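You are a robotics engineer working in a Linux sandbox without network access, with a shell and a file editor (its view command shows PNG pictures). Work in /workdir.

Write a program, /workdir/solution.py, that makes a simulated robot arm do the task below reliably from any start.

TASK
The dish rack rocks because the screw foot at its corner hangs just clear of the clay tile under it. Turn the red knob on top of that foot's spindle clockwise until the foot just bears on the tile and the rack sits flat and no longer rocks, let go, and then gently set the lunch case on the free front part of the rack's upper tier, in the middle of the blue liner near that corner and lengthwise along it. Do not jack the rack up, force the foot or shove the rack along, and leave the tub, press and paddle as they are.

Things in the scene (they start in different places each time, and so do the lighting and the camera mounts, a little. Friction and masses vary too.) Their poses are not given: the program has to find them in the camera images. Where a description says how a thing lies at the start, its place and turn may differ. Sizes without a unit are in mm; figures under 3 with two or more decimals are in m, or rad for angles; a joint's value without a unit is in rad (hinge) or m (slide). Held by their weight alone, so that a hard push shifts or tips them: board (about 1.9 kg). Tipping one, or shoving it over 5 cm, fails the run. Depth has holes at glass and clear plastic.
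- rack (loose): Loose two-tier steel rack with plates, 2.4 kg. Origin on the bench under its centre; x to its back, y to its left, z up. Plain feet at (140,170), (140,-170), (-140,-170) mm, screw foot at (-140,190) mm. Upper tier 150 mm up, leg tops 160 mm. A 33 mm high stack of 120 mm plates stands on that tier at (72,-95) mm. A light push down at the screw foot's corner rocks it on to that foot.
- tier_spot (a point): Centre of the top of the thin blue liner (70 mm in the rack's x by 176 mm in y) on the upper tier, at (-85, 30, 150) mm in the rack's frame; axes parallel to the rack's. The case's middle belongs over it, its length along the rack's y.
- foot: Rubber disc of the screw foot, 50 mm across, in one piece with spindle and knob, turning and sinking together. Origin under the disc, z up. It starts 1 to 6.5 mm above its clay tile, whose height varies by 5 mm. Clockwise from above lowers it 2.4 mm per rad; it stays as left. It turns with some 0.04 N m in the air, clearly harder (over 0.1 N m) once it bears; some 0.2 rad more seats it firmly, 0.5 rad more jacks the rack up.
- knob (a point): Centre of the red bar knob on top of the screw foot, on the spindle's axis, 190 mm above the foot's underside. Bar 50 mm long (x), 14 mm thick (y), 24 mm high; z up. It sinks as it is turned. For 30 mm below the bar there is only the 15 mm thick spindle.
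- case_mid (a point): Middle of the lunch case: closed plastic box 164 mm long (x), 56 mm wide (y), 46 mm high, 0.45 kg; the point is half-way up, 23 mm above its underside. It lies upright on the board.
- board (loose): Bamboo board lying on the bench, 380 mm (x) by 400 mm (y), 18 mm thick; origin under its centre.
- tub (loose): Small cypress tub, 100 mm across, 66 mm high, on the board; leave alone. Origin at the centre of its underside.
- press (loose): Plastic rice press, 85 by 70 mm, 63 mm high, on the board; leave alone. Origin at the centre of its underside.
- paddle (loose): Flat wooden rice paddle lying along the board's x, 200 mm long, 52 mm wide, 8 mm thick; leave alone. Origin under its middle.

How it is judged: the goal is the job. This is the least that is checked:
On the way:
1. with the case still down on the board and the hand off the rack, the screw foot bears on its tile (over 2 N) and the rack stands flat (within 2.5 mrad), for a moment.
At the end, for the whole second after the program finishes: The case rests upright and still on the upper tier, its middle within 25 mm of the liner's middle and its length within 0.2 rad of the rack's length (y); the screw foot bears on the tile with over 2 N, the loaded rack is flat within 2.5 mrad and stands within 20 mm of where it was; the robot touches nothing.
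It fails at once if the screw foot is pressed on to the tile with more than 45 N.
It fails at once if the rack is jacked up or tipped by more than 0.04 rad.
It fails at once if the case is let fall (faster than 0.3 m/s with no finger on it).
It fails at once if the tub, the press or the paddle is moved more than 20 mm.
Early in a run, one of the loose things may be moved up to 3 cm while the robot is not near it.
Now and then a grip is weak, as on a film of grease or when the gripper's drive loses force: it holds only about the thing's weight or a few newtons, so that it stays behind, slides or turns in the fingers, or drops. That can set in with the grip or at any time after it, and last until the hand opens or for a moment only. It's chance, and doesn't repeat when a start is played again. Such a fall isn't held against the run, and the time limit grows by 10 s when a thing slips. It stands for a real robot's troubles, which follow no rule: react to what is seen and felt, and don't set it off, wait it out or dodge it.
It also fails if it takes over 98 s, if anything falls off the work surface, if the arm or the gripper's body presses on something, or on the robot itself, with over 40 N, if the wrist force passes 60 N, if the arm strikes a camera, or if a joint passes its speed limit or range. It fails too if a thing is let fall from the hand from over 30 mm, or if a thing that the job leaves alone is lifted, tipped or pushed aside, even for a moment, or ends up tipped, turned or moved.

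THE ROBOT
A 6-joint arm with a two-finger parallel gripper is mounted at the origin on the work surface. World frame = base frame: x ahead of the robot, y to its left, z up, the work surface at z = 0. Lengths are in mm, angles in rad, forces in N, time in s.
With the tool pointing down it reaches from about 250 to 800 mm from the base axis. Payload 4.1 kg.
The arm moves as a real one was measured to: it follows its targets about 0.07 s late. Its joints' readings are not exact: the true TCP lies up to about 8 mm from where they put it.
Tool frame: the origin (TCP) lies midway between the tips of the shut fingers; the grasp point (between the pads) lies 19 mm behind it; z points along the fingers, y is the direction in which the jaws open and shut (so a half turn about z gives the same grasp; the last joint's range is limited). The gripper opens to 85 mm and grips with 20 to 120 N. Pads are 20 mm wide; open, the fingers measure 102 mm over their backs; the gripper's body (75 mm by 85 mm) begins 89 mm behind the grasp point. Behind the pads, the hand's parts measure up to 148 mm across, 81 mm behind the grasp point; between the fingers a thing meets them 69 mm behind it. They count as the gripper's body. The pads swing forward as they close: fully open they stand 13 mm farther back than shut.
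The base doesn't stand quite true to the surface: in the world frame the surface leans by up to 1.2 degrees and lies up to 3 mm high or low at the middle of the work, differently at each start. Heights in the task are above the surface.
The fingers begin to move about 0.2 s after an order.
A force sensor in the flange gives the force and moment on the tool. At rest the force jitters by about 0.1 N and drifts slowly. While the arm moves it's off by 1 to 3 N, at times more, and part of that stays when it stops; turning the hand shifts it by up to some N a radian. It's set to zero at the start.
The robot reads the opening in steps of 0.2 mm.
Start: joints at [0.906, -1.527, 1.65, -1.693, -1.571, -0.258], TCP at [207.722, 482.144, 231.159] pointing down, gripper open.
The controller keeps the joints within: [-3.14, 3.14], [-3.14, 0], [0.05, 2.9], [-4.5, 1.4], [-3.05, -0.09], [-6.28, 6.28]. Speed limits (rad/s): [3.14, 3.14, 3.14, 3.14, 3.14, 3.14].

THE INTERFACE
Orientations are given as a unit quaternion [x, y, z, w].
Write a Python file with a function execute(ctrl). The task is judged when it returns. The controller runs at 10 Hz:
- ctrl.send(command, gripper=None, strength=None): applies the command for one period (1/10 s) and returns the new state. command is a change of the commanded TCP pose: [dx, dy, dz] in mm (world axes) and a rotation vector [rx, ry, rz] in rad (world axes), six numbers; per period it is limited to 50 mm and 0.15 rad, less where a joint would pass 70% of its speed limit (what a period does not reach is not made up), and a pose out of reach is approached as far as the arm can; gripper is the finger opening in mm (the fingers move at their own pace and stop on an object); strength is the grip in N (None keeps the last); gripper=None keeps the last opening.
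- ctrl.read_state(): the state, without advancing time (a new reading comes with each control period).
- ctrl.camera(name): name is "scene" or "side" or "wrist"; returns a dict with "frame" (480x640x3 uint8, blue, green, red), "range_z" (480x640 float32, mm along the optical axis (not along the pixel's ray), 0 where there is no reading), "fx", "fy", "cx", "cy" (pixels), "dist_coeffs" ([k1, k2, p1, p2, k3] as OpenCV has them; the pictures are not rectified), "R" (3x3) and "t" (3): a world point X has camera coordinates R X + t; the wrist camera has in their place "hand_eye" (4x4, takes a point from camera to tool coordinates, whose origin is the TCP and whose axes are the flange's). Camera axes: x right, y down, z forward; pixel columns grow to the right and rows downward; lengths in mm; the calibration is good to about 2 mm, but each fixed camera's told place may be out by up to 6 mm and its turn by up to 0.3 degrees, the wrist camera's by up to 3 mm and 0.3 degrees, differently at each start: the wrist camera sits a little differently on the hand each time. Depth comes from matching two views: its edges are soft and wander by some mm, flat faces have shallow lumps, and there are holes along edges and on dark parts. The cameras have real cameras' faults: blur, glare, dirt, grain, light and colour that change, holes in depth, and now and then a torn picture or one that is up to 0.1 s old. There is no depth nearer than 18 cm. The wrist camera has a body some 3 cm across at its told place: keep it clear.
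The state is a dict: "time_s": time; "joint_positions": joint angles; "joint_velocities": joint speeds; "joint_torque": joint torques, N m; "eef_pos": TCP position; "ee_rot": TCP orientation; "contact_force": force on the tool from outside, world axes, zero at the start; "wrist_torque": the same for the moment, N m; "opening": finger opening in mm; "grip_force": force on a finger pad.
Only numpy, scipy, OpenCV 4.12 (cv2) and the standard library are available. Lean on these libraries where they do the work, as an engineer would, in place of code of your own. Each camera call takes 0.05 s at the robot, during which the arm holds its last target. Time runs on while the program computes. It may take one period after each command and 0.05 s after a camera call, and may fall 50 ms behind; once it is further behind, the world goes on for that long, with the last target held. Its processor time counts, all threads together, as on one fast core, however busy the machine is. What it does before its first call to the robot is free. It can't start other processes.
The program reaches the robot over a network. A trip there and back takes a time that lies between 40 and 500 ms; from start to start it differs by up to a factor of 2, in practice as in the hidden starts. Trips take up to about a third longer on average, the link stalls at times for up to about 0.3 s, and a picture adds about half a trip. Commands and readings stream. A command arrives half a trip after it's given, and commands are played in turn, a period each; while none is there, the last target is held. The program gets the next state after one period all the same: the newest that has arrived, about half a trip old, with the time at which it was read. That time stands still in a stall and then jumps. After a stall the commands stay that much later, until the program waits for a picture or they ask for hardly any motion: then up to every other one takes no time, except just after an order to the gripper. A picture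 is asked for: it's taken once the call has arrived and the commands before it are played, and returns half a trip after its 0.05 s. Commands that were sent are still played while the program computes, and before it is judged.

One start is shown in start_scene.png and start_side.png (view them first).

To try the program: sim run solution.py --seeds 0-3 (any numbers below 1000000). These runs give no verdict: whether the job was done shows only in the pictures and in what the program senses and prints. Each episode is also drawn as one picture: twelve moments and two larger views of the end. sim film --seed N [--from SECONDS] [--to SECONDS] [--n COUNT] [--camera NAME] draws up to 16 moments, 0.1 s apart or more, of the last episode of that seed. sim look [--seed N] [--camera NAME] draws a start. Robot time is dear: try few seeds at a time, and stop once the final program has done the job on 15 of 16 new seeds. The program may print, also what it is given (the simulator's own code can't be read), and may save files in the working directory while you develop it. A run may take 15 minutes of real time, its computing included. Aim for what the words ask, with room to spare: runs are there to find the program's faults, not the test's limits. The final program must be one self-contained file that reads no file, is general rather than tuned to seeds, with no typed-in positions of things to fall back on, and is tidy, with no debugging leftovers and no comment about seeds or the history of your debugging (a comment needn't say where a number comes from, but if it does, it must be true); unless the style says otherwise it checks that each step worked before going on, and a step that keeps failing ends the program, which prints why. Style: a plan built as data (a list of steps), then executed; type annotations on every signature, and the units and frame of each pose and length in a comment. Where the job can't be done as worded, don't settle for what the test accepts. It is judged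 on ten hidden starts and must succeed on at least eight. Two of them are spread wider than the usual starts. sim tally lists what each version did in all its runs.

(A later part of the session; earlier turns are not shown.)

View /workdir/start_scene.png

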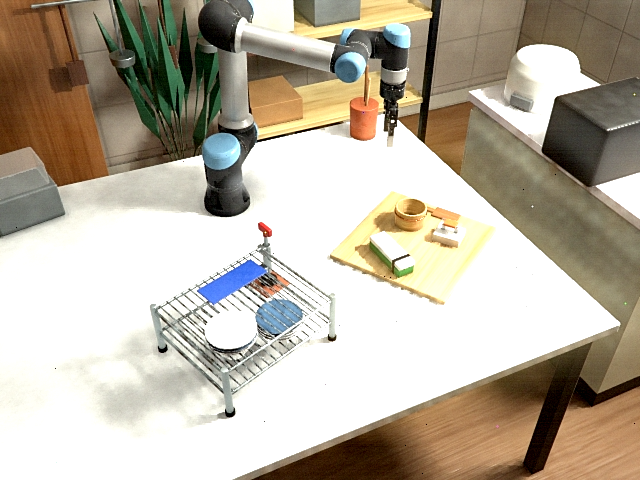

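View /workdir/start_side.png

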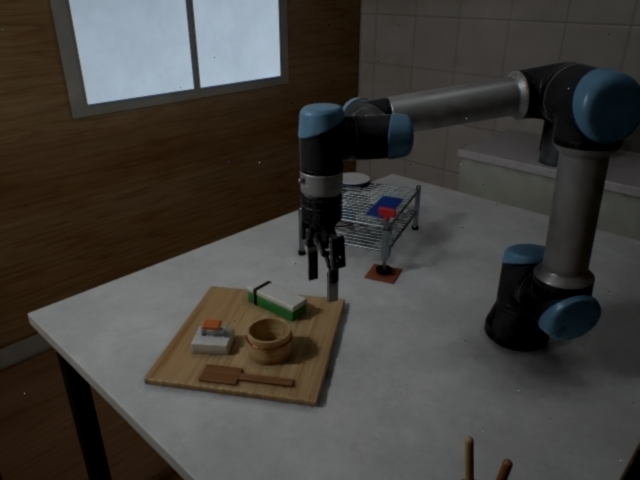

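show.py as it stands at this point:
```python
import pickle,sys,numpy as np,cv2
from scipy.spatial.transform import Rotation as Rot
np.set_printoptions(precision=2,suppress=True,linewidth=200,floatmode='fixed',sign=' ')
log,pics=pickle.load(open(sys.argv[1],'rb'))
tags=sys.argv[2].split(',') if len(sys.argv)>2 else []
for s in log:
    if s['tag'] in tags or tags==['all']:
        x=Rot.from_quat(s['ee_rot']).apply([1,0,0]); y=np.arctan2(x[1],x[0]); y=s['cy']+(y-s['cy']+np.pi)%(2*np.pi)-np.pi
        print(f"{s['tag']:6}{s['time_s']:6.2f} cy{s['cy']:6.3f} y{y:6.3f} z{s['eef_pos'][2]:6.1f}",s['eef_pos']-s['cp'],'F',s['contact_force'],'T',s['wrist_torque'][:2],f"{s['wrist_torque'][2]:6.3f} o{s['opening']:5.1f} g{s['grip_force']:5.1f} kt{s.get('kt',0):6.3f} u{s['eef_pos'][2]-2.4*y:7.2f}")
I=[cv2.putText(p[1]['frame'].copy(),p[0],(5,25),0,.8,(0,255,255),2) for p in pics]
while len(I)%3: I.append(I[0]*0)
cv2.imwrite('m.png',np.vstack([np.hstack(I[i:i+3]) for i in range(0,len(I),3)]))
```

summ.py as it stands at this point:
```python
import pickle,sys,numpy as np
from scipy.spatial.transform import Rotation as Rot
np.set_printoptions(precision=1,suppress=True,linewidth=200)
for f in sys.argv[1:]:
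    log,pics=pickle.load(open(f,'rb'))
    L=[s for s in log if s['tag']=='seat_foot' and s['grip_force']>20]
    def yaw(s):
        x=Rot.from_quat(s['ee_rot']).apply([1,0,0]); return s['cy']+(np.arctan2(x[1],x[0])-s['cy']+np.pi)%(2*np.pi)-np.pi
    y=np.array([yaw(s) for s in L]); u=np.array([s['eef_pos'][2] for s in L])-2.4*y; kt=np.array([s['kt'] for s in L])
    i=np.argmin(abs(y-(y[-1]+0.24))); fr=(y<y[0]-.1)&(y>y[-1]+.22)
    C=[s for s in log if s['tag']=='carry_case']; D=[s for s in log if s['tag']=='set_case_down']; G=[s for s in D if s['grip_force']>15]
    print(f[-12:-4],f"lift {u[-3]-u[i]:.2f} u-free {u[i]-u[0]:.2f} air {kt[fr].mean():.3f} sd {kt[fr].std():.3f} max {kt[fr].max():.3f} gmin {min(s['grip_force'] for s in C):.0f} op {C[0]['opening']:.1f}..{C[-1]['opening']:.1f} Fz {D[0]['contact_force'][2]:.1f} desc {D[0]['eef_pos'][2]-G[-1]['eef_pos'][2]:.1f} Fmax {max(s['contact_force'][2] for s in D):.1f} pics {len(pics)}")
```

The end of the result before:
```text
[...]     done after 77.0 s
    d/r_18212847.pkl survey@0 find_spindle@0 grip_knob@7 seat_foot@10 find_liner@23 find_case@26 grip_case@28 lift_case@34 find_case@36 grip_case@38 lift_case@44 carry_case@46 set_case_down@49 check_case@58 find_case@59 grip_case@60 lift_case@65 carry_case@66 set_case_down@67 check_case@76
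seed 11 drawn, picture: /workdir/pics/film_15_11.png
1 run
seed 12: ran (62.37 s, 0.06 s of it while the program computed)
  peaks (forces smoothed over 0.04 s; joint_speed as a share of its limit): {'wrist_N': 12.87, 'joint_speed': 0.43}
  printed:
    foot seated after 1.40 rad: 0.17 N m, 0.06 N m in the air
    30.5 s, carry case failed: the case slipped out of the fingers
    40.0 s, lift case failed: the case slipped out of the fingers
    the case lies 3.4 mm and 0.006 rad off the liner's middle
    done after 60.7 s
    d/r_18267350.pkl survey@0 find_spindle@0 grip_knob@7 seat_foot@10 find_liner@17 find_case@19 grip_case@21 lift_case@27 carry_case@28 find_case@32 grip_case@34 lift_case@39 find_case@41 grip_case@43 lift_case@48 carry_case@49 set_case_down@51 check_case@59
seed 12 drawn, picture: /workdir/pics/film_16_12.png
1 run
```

View /workdir/pics/film_16_12.png

```bash
cd /workdir; python3 show.py d/r_18267350.pkl grip_case,lift_case | awk '$2>37.5&&$2<41.5' | cut -c1-140; python3 summ.py d/r_18*; python3 show.py d/r_18151657.pkl seat_foot | awk '$2>20' | cut -c10-; python3 show.py d/r_18267350.pkl
```

View /workdir/m.png

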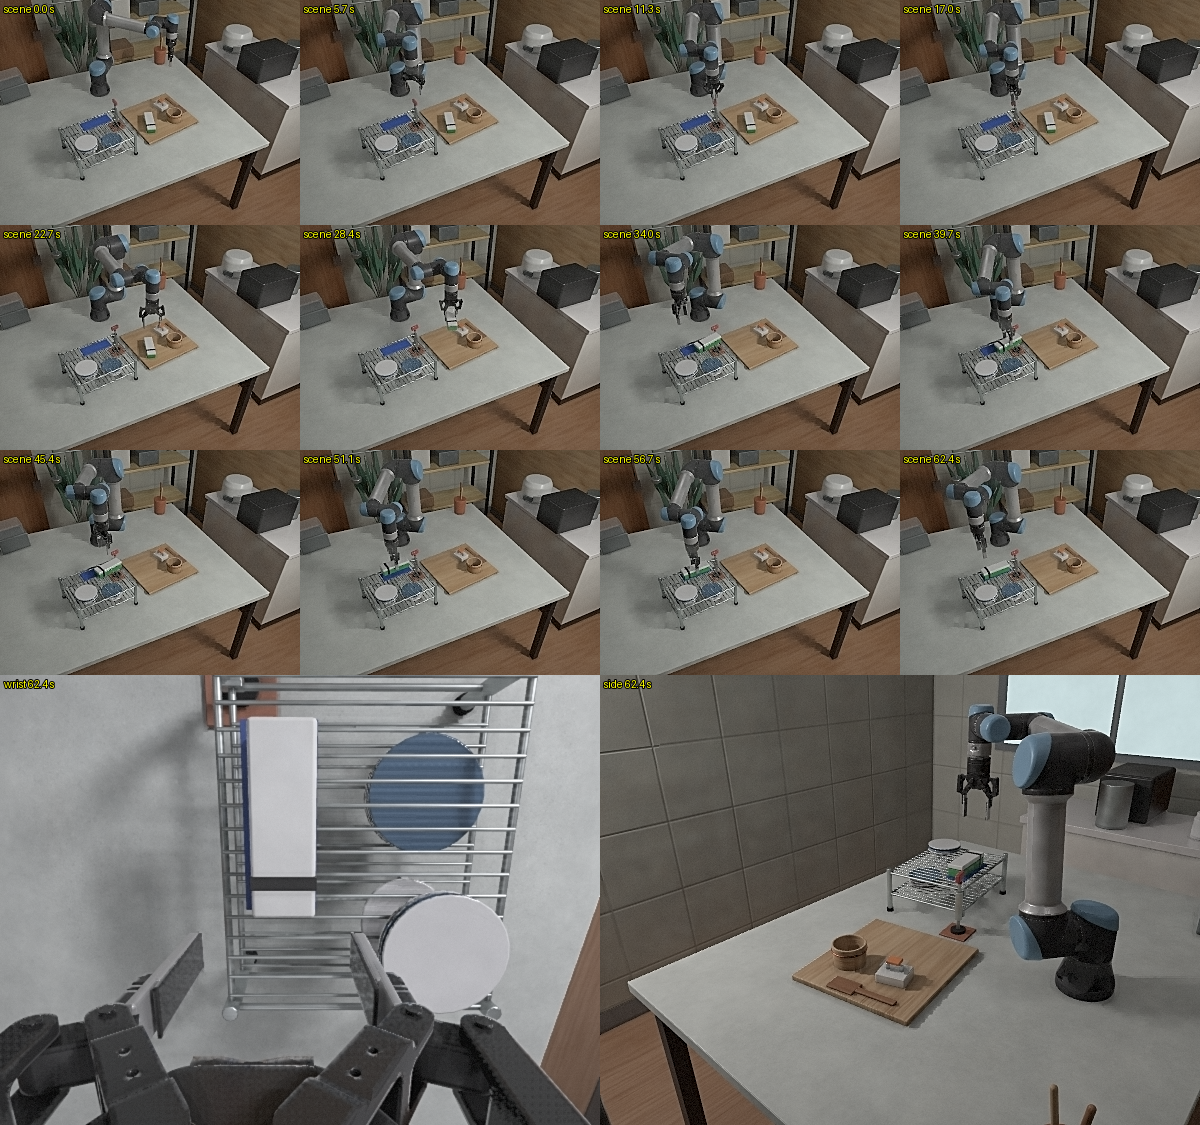

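```text
grip_case 37.57 cy 1.851 y 1.851 z 220.6 [-0.54  0.22 23.00] F [-0.30 -0.47  0.34] T [ 0.04  0.04]  0.046 o 78.0 g  0.0 kt 0.023 u 216.11
grip_case 37.66 cy 1.851 y 1.851 z 214.1 [-0.59  0.24 25.14] F [-0.04 -0.57  0.78] T [ 0.04  0.07]  0.021 o 78.0 g  0.0 kt 0.044 u 209.69
grip_case 37.77 cy 1.851 y 1.851 z 205.0 [-0.57  0.23 22.83] F [-0.73 -0.38  1.22] T [ 0.02  0.04]  0.034 o 78.0 g  0.0 kt 0.020 u 200.52
grip_case 37.87 cy 1.851 y 1.851 z 196.4 [-0.49  0.19 19.37] F [-0.54 -1.10  0.47] T [ 0.02  0.05]  0.021 o 78.0 g  0.0 kt 0.033 u 191.93
grip_case 37.97 cy 1.851 y 1.851 z 188.1 [-0.42  0.17 14.54] F [-0.33 -0.28  0.34] T [ 0.01  0.05]  0.003 o 78.0 g  0.0 kt 0.020 u 183.67
grip_case 38.08 cy 1.851 y 1.851 z 181.0 [-0.30  0.12  9.15] F [-0.61 -0.20  0.40] T [ 0.01  0.03]  0.013 o 78.0 g  0.0 kt 0.002 u 176.56
grip_case 38.17 cy 1.851 y 1.851 z 176.6 [-0.18  0.08  4.71] F [-0.05 -0.69  0.09] T [ 0.03  0.06]  0.038 o 78.0 g  0.0 kt 0.012 u 172.12
grip_case 38.27 cy 1.851 y 1.851 z 173.4 [-0.08  0.03  1.55] F [-0.12 -0.79 -0.20] T [ 0.03  0.05]  0.033 o 78.0 g  0.0 kt 0.037 u 168.96
grip_case 38.34 cy 1.851 y 1.851 z 172.1 [-0.06  0.02  0.23] F [ 0.12 -0.43  0.27] T [ 0.01  0.04]  0.017 o 78.0 g  0.0 kt 0.032 u 167.64
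grip_case 38.47 cy 1.851 y 1.851 z 171.8 [-0.02  0.01 -0.04] F [-0.18 -0.48  0.86] T [ 0.02  0.04]  0.012 o 78.0 g  0.0 kt 0.016 u 167.37
grip_case 38.52 cy 1.851 y 1.851 z 171.8 [-0.00  0.00 -0.02] F [ 0.06 -0.82  0.85] T [ 0.01  0.03]  0.022 o 78.0 g  0.0 kt 0.011 u 167.40
grip_case 38.67 cy 1.851 y 1.851 z 171.9 [ 0.00 -0.00  0.00] F [-0.32 -0.78  0.59] T [ 0.02  0.05]  0.015 o 78.0 g  0.0 kt 0.022 u 167.41
grip_case 38.77 cy 1.851 y 1.851 z 171.9 [ 0.00 -0.00  0.00] F [-0.26 -0.58  0.40] T [ 0.02  0.04]  0.024 o 78.0 g  0.0 kt 0.014 u 167.41
grip_case 38.88 cy 1.851 y 1.851 z 171.9 [ 0.00 -0.00  0.00] F [-0.18 -0.63  0.38] T [ 0.02  0.03]  0.024 o 67.0 g  0.0 kt 0.023 u 167.41
grip_case 38.97 cy 1.851 y 1.851 z 172.1 [ 0.08 -0.08  0.22] F [-7.69  1.68 25.94] T [ 0.63  2.03] -0.006 o 53.9 g 48.4 kt 0.023 u 167.63
grip_case 39.07 cy 1.851 y 1.851 z 172.5 [ 0.30 -0.15  0.68] F [-0.73  0.16  9.31] T [ 0.12  0.53]  0.016 o 53.4 g 62.9 kt-0.002 u 168.09
grip_case 39.17 cy 1.851 y 1.851 z 172.4 [ 0.30 -0.14  0.56] F [ 0.17 -0.57  6.30] T [ 0.00  0.01]  0.002 o 53.4 g 63.5 kt 0.018 u 167.97
grip_case 39.26 cy 1.851 y 1.851 z 172.1 [ 0.13 -0.04  0.22] F [ 0.08 -0.74  3.05] T [ 0.07  0.06]  0.019 o 54.7 g 30.6 kt 0.001 u 167.63
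grip_case 39.38 cy 1.851 y 1.851 z 172.1 [ 0.13 -0.04  0.22] F [-0.02 -0.55  3.16] T [ 0.06  0.04]  0.024 o 54.7 g 30.6 kt 0.017 u 167.63
lift_case 39.47 cy 1.851 y 1.851 z 172.1 [ 0.13 -0.04 -3.62] F [-0.12 -0.87  3.11] T [ 0.06  0.01]  0.017 o 54.7 g 29.7 kt 0.022 u 167.62
lift_case 39.58 cy 1.851 y 1.851 z 172.7 [ -0.15   0.08 -10.63] F [-0.11 -1.21 -2.59] T [ 0.04 -0.04]  0.031 o 54.7 g 28.9 kt 0.014 u 168.29
lift_case 39.67 cy 1.851 y 1.851 z 176.7 [ -0.23   0.12 -18.22] F [ 0.02 -0.59 -2.87] T [ 0.04  0.03]  0.031 o 54.7 g 26.3 kt 0.029 u 172.22
lift_case 39.77 cy 1.851 y 1.851 z 185.7 [ -0.25   0.07 -24.52] F [-0.84 -2.06 -2.23] T [-0.02  0.16]  0.025 o 54.7 g 21.2 kt 0.030 u 181.27
lift_case 39.87 cy 1.851 y 1.851 z 196.9 [ -0.20   0.05 -32.50] F [-0.05 -0.58 -2.72] T [-0.04  0.19]  0.016 o 53.7 g 27.2 kt 0.026 u 192.47
lift_case 39.98 cy 1.851 y 1.851 z 214.5 [ -0.02   0.01 -30.31] F [-1.48  0.41 -0.44] T [ 0.01  0.02]  0.015 o 35.4 g  0.0 kt 0.018 u 210.02
lift_case 40.07 cy 1.851 y 1.851 z 231.3 [  0.16  -0.07 -13.44] F [-0.12 -0.00 -0.28] T [ 0.02  0.01]  0.024 o 13.2 g  0.0 kt 0.014 u 226.89
lift_case 40.17 cy 1.851 y 1.851 z 244.2 [ 0.42 -0.18 -0.58] F [-0.02 -0.24  1.63] T [ 0.00 -0.00]  0.012 o  0.0 g  0.0 kt 0.022 u 239.75
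lift_case 40.27 cy 1.851 y 1.851 z 245.0 [ 0.10 -0.04  0.24] F [-0.45 -0.60 -0.19] T [ 0.02  0.02]  0.027 o  0.0 g  0.0 kt 0.011 u 240.57
lift_case 40.35 cy 1.851 y 1.851 z 244.8 [ 0.02 -0.01  0.06] F [-0.22 -0.61 -0.17] T [ 0.03  0.01]  0.030 o  0.0 g  0.0 kt 0.026 u 240.38
lift_case 40.48 cy 1.851 y 1.851 z 244.8 [ 0.00 -0.00  0.01] F [-0.18 -0.93 -0.43] T [ 0.02  0.01]  0.026 o  0.0 g  0.0 kt 0.028 u 240.33
lift_case 40.58 cy 1.851 y 1.851 z 244.8 [ 0.00 -0.00  0.01] F [-0.15 -0.72 -0.30] T [ 0.02 -0.00]  0.036 o  0.0 g  0.0 kt 0.024 u 240.33
lift_case 40.66 cy 1.851 y 1.851 z 244.8 [ 0.00 -0.00 -0.00] F [-0.47 -0.95 -0.15] T [ 0.02  0.01]  0.035 o  8.4 g  0.0 kt 0.034 u 240.33
lift_case 40.77 cy 1.851 y 1.851 z 244.8 [ 0.00 -0.00 -0.00] F [-0.32 -0.78 -0.34] T [ 0.03  0.00]  0.027 o 24.6 g  0.0 kt 0.034 u 240.33
lift_case 40.87 cy 1.851 y 1.851 z 244.8 [ 0.00 -0.00 -0.00] F [-0.35 -0.63 -0.37] T [ 0.02  0.01]  0.044 o 39.7 g  0.0 kt 0.025 u 240.33
lift_case 40.94 cy 1.851 y 1.851 z 244.8 [ 0.00 -0.00 -0.00] F [-0.26 -0.61  0.09] T [ 0.03  0.02]  0.021 o 51.0 g  0.0 kt 0.042 u 240.33
lift_case 41.07 cy 1.851 y 1.851 z 244.8 [ 0.00 -0.00 -0.00] F [-0.66 -0.58  0.01] T [ 0.03  0.02]  0.031 o 69.6 g  0.0 kt 0.020 u 240.33
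lift_case 41.17 cy 1.851 y 1.851 z 244.8 [ 0.00 -0.00  0.01] F [-0.21 -0.75 -0.40] T [ 0.04  0.02]  0.041 o 78.0 g  0.0 kt 0.029 u 240.33
lift_case 41.27 cy 1.851 y 1.851 z 244.8 [ 0.18 -0.07 -6.74] F [-0.24 -0.94 -0.05] T [ 0.02  0.01]  0.018 o 78.0 g  0.0 kt 0.039 u 240.33
lift_case 41.37 cy 1.851 y 1.851 z 246.0 [  0.16  -0.06 -12.27] F [-0.33 -0.56 -1.67] T [ 0.02  0.01]  0.027 o 78.0 g  0.0 kt 0.017 u 241.54
lift_case 41.47 cy 1.851 y 1.851 z 252.4 [  0.31  -0.13 -12.65] F [-0.07 -1.04 -0.00] T [ 0.03  0.00]  0.020 o 78.0 g  0.0 kt 0.025 u 247.91
18151657 lift 0.26 u-free 0.23 air 0.032 sd 0.042 max 0.070 gmin 64 op 53.2..53.2 Fz -3.6 desc 28.6 Fmax 5.6 pics 16
18212847 lift 0.31 u-free 0.28 air 0.044 sd 0.007 max 0.055 gmin 64 op 53.2..53.2 Fz -4.1 desc 30.2 Fmax 7.4 pics 19
18267350 lift 0.29 u-free 0.23 air 0.058 sd 0.010 max 0.081 gmin 0 op 53.2..53.2 Fz -3.5 desc 29.8 Fmax 7.8 pics 18
 20.07 cy 1.545 y 1.509 z 197.1 [-0.14  0.01 -0.22] F [-1.51 -0.85 -1.11] T [-0.02  0.37] -0.119 o 11.8 g 32.3 kt-0.148 u 193.49
 20.18 cy 1.570 y 1.534 z 197.1 [-0.15  0.02 -0.25] F [-1.23 -0.51 -1.72] T [-0.02  0.28] -0.097 o 11.8 g 32.2 kt-0.104 u 193.44
 20.28 cy 1.595 y 1.561 z 197.2 [-0.14  0.02 -0.27] F [-0.62 -0.36 -1.53] T [-0.02  0.24] -0.066 o 11.8 g 32.2 kt-0.079 u 193.41
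 20.38 cy 1.620 y 1.584 z 197.2 [-0.13  0.02 -0.26] F [-1.05 -1.09 -1.97] T [-0.01  0.24] -0.071 o 11.8 g 32.2 kt-0.047 u 193.41
 20.48 cy 1.645 y 1.609 z 197.3 [-0.13  0.01 -0.25] F [-1.38 -1.40 -1.03] T [-0.03  0.26] -0.074 o 11.8 g 32.2 kt-0.051 u 193.40
 20.58 cy 1.670 y 1.636 z 197.3 [-0.13  0.01 -0.23] F [-1.38 -1.23 -0.80] T [-0.03  0.24] -0.075 o 11.8 g 32.3 kt-0.053 u 193.40
 20.68 cy 1.695 y 1.661 z 197.4 [-0.12  0.01 -0.23] F [-1.49 -1.05 -1.05] T [-0.04  0.26] -0.075 o 11.8 g 32.3 kt-0.052 u 193.40
 20.78 cy 1.720 y 1.686 z 197.4 [-0.12  0.01 -0.22] F [-0.82 -1.27 -1.75] T [-0.04  0.27] -0.076 o 11.8 g 32.3 kt-0.050 u 193.39
 20.88 cy 1.745 y 1.711 z 197.5 [-0.12  0.00 -0.22] F [-1.11 -1.62 -1.12] T [-0.04  0.28] -0.081 o 11.8 g 32.3 kt-0.051 u 193.39
 20.98 cy 1.770 y 1.734 z 197.6 [-0.11  0.00 -0.21] F [-0.70 -1.72 -0.87] T [-0.05  0.29] -0.081 o 11.8 g 32.3 kt-0.054 u 193.40
 21.07 cy 1.795 y 1.759 z 197.6 [-0.12 -0.01 -0.21] F [-1.57 -1.56 -0.50] T [-0.06  0.29] -0.103 o 11.8 g 32.3 kt-0.053 u 193.39
 21.18 cy 1.820 y 1.784 z 197.7 [-0.11 -0.01 -0.21] F [-1.06 -1.39 -0.89] T [-0.07  0.29] -0.087 o 11.8 g 32.3 kt-0.073 u 193.39
 21.28 cy 1.820 y 1.811 z 197.7 [-0.13 -0.01 -0.14] F [-1.19 -1.79 -0.75] T [-0.07  0.30] -0.090 o 11.8 g 32.3 kt-0.056 u 193.39
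 21.38 cy 1.820 y 1.819 z 197.8 [-0.14 -0.01 -0.12] F [-1.18 -1.83 -0.93] T [-0.06  0.32] -0.084 o 11.8 g 32.3 kt-0.057 u 193.39
 21.48 cy 1.795 y 1.820 z 197.8 [-0.12 -0.01 -0.06] F [-1.19 -1.81 -0.93] T [-0.07  0.30] -0.078 o 11.8 g 32.3 kt-0.051 u 193.39
 21.57 cy 1.770 y 1.806 z 197.7 [-0.10 -0.01 -0.03] F [-0.75 -1.41 -0.79] T [-0.07  0.25] -0.004 o 11.8 g 32.3 kt-0.045 u 193.39
 21.68 cy 1.745 y 1.781 z 197.7 [-0.09 -0.00 -0.01] F [-0.97 -1.06 -0.78] T [-0.07  0.19]  0.013 o 11.8 g 32.3 kt 0.029 u 193.40
 21.77 cy 1.720 y 1.756 z 197.6 [-0.08 -0.00 -0.02] F [-0.47 -1.55 -1.21] T [-0.07  0.13] -0.006 o 11.8 g 32.3 kt 0.044 u 193.39
 21.87 cy 1.695 y 1.733 z 197.6 [-0.07  0.00 -0.01] F [-0.96 -1.22 -0.84] T [-0.05  0.08] -0.001 o 11.8 g 32.3 kt 0.024 u 193.40
 21.98 cy 1.670 y 1.704 z 197.5 [-0.06  0.00 -0.02] F [-0.73 -1.71 -1.14] T [-0.05  0.04]  0.015 o 11.8 g 32.3 kt 0.029 u 193.39
 22.07 cy 1.645 y 1.681 z 197.4 [-0.05 -0.00 -0.01] F [-0.75 -1.59 -1.32] T [-0.06 -0.01] -0.006 o 11.8 g 32.3 kt 0.043 u 193.40
 22.17 cy 1.620 y 1.658 z 197.4 [-0.04  0.00 -0.01] F [ 0.63 -1.85 -1.17] T [-0.05 -0.04]  0.010 o 11.8 g 32.3 kt 0.022 u 193.39
 22.27 cy 1.595 y 1.631 z 197.3 [-0.04  0.01 -0.02] F [ 0.37 -0.85 -1.09] T [-0.06 -0.08]  0.019 o 11.8 g 32.3 kt 0.036 u 193.39
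 22.38 cy 1.570 y 1.604 z 197.2 [-0.03  0.00 -0.02] F [-0.02 -0.85 -0.82] T [-0.09 -0.14]  0.022 o 11.8 g 32.2 kt 0.044 u 193.39
 22.48 cy 1.545 y 1.581 z 197.2 [-0.02 -0.00 -0.01] F [ 0.06 -1.19 -1.13] T [-0.08 -0.16]  0.014 o 11.8 g 32.2 kt 0.046 u 193.40
 22.58 cy 1.520 y 1.554 z 197.1 [-0.01  0.00 -0.02] F [ 0.41 -1.30 -1.96] T [-0.07 -0.19]  0.016 o 11.8 g 32.2 kt 0.037 u 193.40
 22.68 cy 1.495 y 1.531 z 197.1 [ 0.01 -0.01  0.02] F [ 0.66 -0.94 -1.15] T [-0.09 -0.18]  0.050 o 11.8 g 32.3 kt 0.038 u 193.42
 22.78 cy 1.470 y 1.504 z 197.1 [ 0.03 -0.02  0.06] F [ 0.11 -1.39 -0.33] T [-0.09 -0.20]  0.118 o 11.8 g 32.4 kt 0.071 u 193.48
 22.88 cy 1.445 y 1.479 z 197.1 [ 0.05 -0.02  0.09] F [-0.12 -0.91  0.12] T [-0.11 -0.19]  0.156 o 11.8 g 32.4 kt 0.138 u 193.52
 22.98 cy 1.421 y 1.454 z 197.1 [ 0.07 -0.02  0.12] F [ 0.58 -0.53  0.80] T [-0.11 -0.20]  0.176 o 11.8 g 32.5 kt 0.174 u 193.58
 23.07 cy 1.421 y 1.432 z 197.1 [ 0.08 -0.02  0.09] F [ 0.71 -0.67  1.57] T [-0.10 -0.19]  0.201 o 11.8 g 32.5 kt 0.193 u 193.63
 23.18 cy 1.421 y 1.422 z 197.1 [ 0.08 -0.02  0.06] F [ 0.28 -0.59  0.87] T [-0.10 -0.20]  0.199 o 11.8 g 32.5 kt 0.217 u 193.66
 23.28 cy 1.421 y 1.421 z 197.1 [ 0.08 -0.03  0.07] F [ 0.21 -0.96  0.43] T [-0.12 -0.23]  0.216 o 11.8 g 32.4 kt 0.214 u 193.66
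 23.37 cy 1.421 y 1.421 z 197.1 [ 0.08 -0.02  0.06] F [ 0.10 -1.03 -0.02] T [-0.12 -0.24]  0.193 o 11.8 g 32.4 kt 0.232 u 193.66
 23.48 cy 1.421 y 1.421 z 197.1 [ 0.08 -0.02  0.06] F [ 0.15 -0.73  0.69] T [-0.12 -0.22]  0.193 o 11.8 g 32.4 kt 0.209 u 193.66
 23.58 cy 1.421 y 1.421 z 197.1 [ 0.08 -0.02  0.06] F [ 0.29 -0.89 -0.16] T [-0.12 -0.24]  0.188 o 11.8 g 32.4 kt 0.208 u 193.66
 23.68 cy 1.421 y 1.421 z 197.1 [ 0.08 -0.03  0.07] F [ 0.51 -0.75  0.31] T [-0.12 -0.23]  0.181 o 11.8 g 32.4 kt 0.204 u 193.66
 23.78 cy 1.421 y 1.421 z 197.0 [ 0.00 -0.00 -0.05] F [ 0.82 -0.50 -2.69] T [-0.07 -0.30] -0.005 o 14.2 g  0.9 kt 0.196 u 193.55
 23.88 cy 1.421 y 1.421 z 197.0 [-0.00  0.00 -0.02] F [ 0.29 -0.79 -0.03] T [-0.02 -0.01] -0.015 o 28.9 g  0.0 kt 0.011 u 193.58
 23.98 cy 1.421 y 1.421 z 197.0 [ 0.00  0.00  0.00] F [ 0.10 -0.56  0.04] T [-0.03 -0.03] -0.023 o 35.9 g  0.0 kt-0.001 u 193.60
 24.07 cy 1.421 y 1.421 z 197.0 [ 0.00  0.00  0.00] F [-0.52 -0.68  0.21] T [-0.02 -0.02] -0.005 o 36.1 g  0.0 kt-0.008 u 193.60
 24.18 cy 1.421 y 1.421 z 197.0 [ 0.00  0.00  0.00] F [ 0.06 -0.63 -0.12] T [-0.02 -0.02] -0.022 o 36.1 g  0.0 kt 0.009 u 193.60
 24.28 cy 1.421 y 1.421 z 197.0 [ 0.00  0.00  0.00] F [-0.03 -0.67 -0.12] T [-0.02 -0.03] -0.018 o 36.1 g  0.0 kt-0.008 u 193.60
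```

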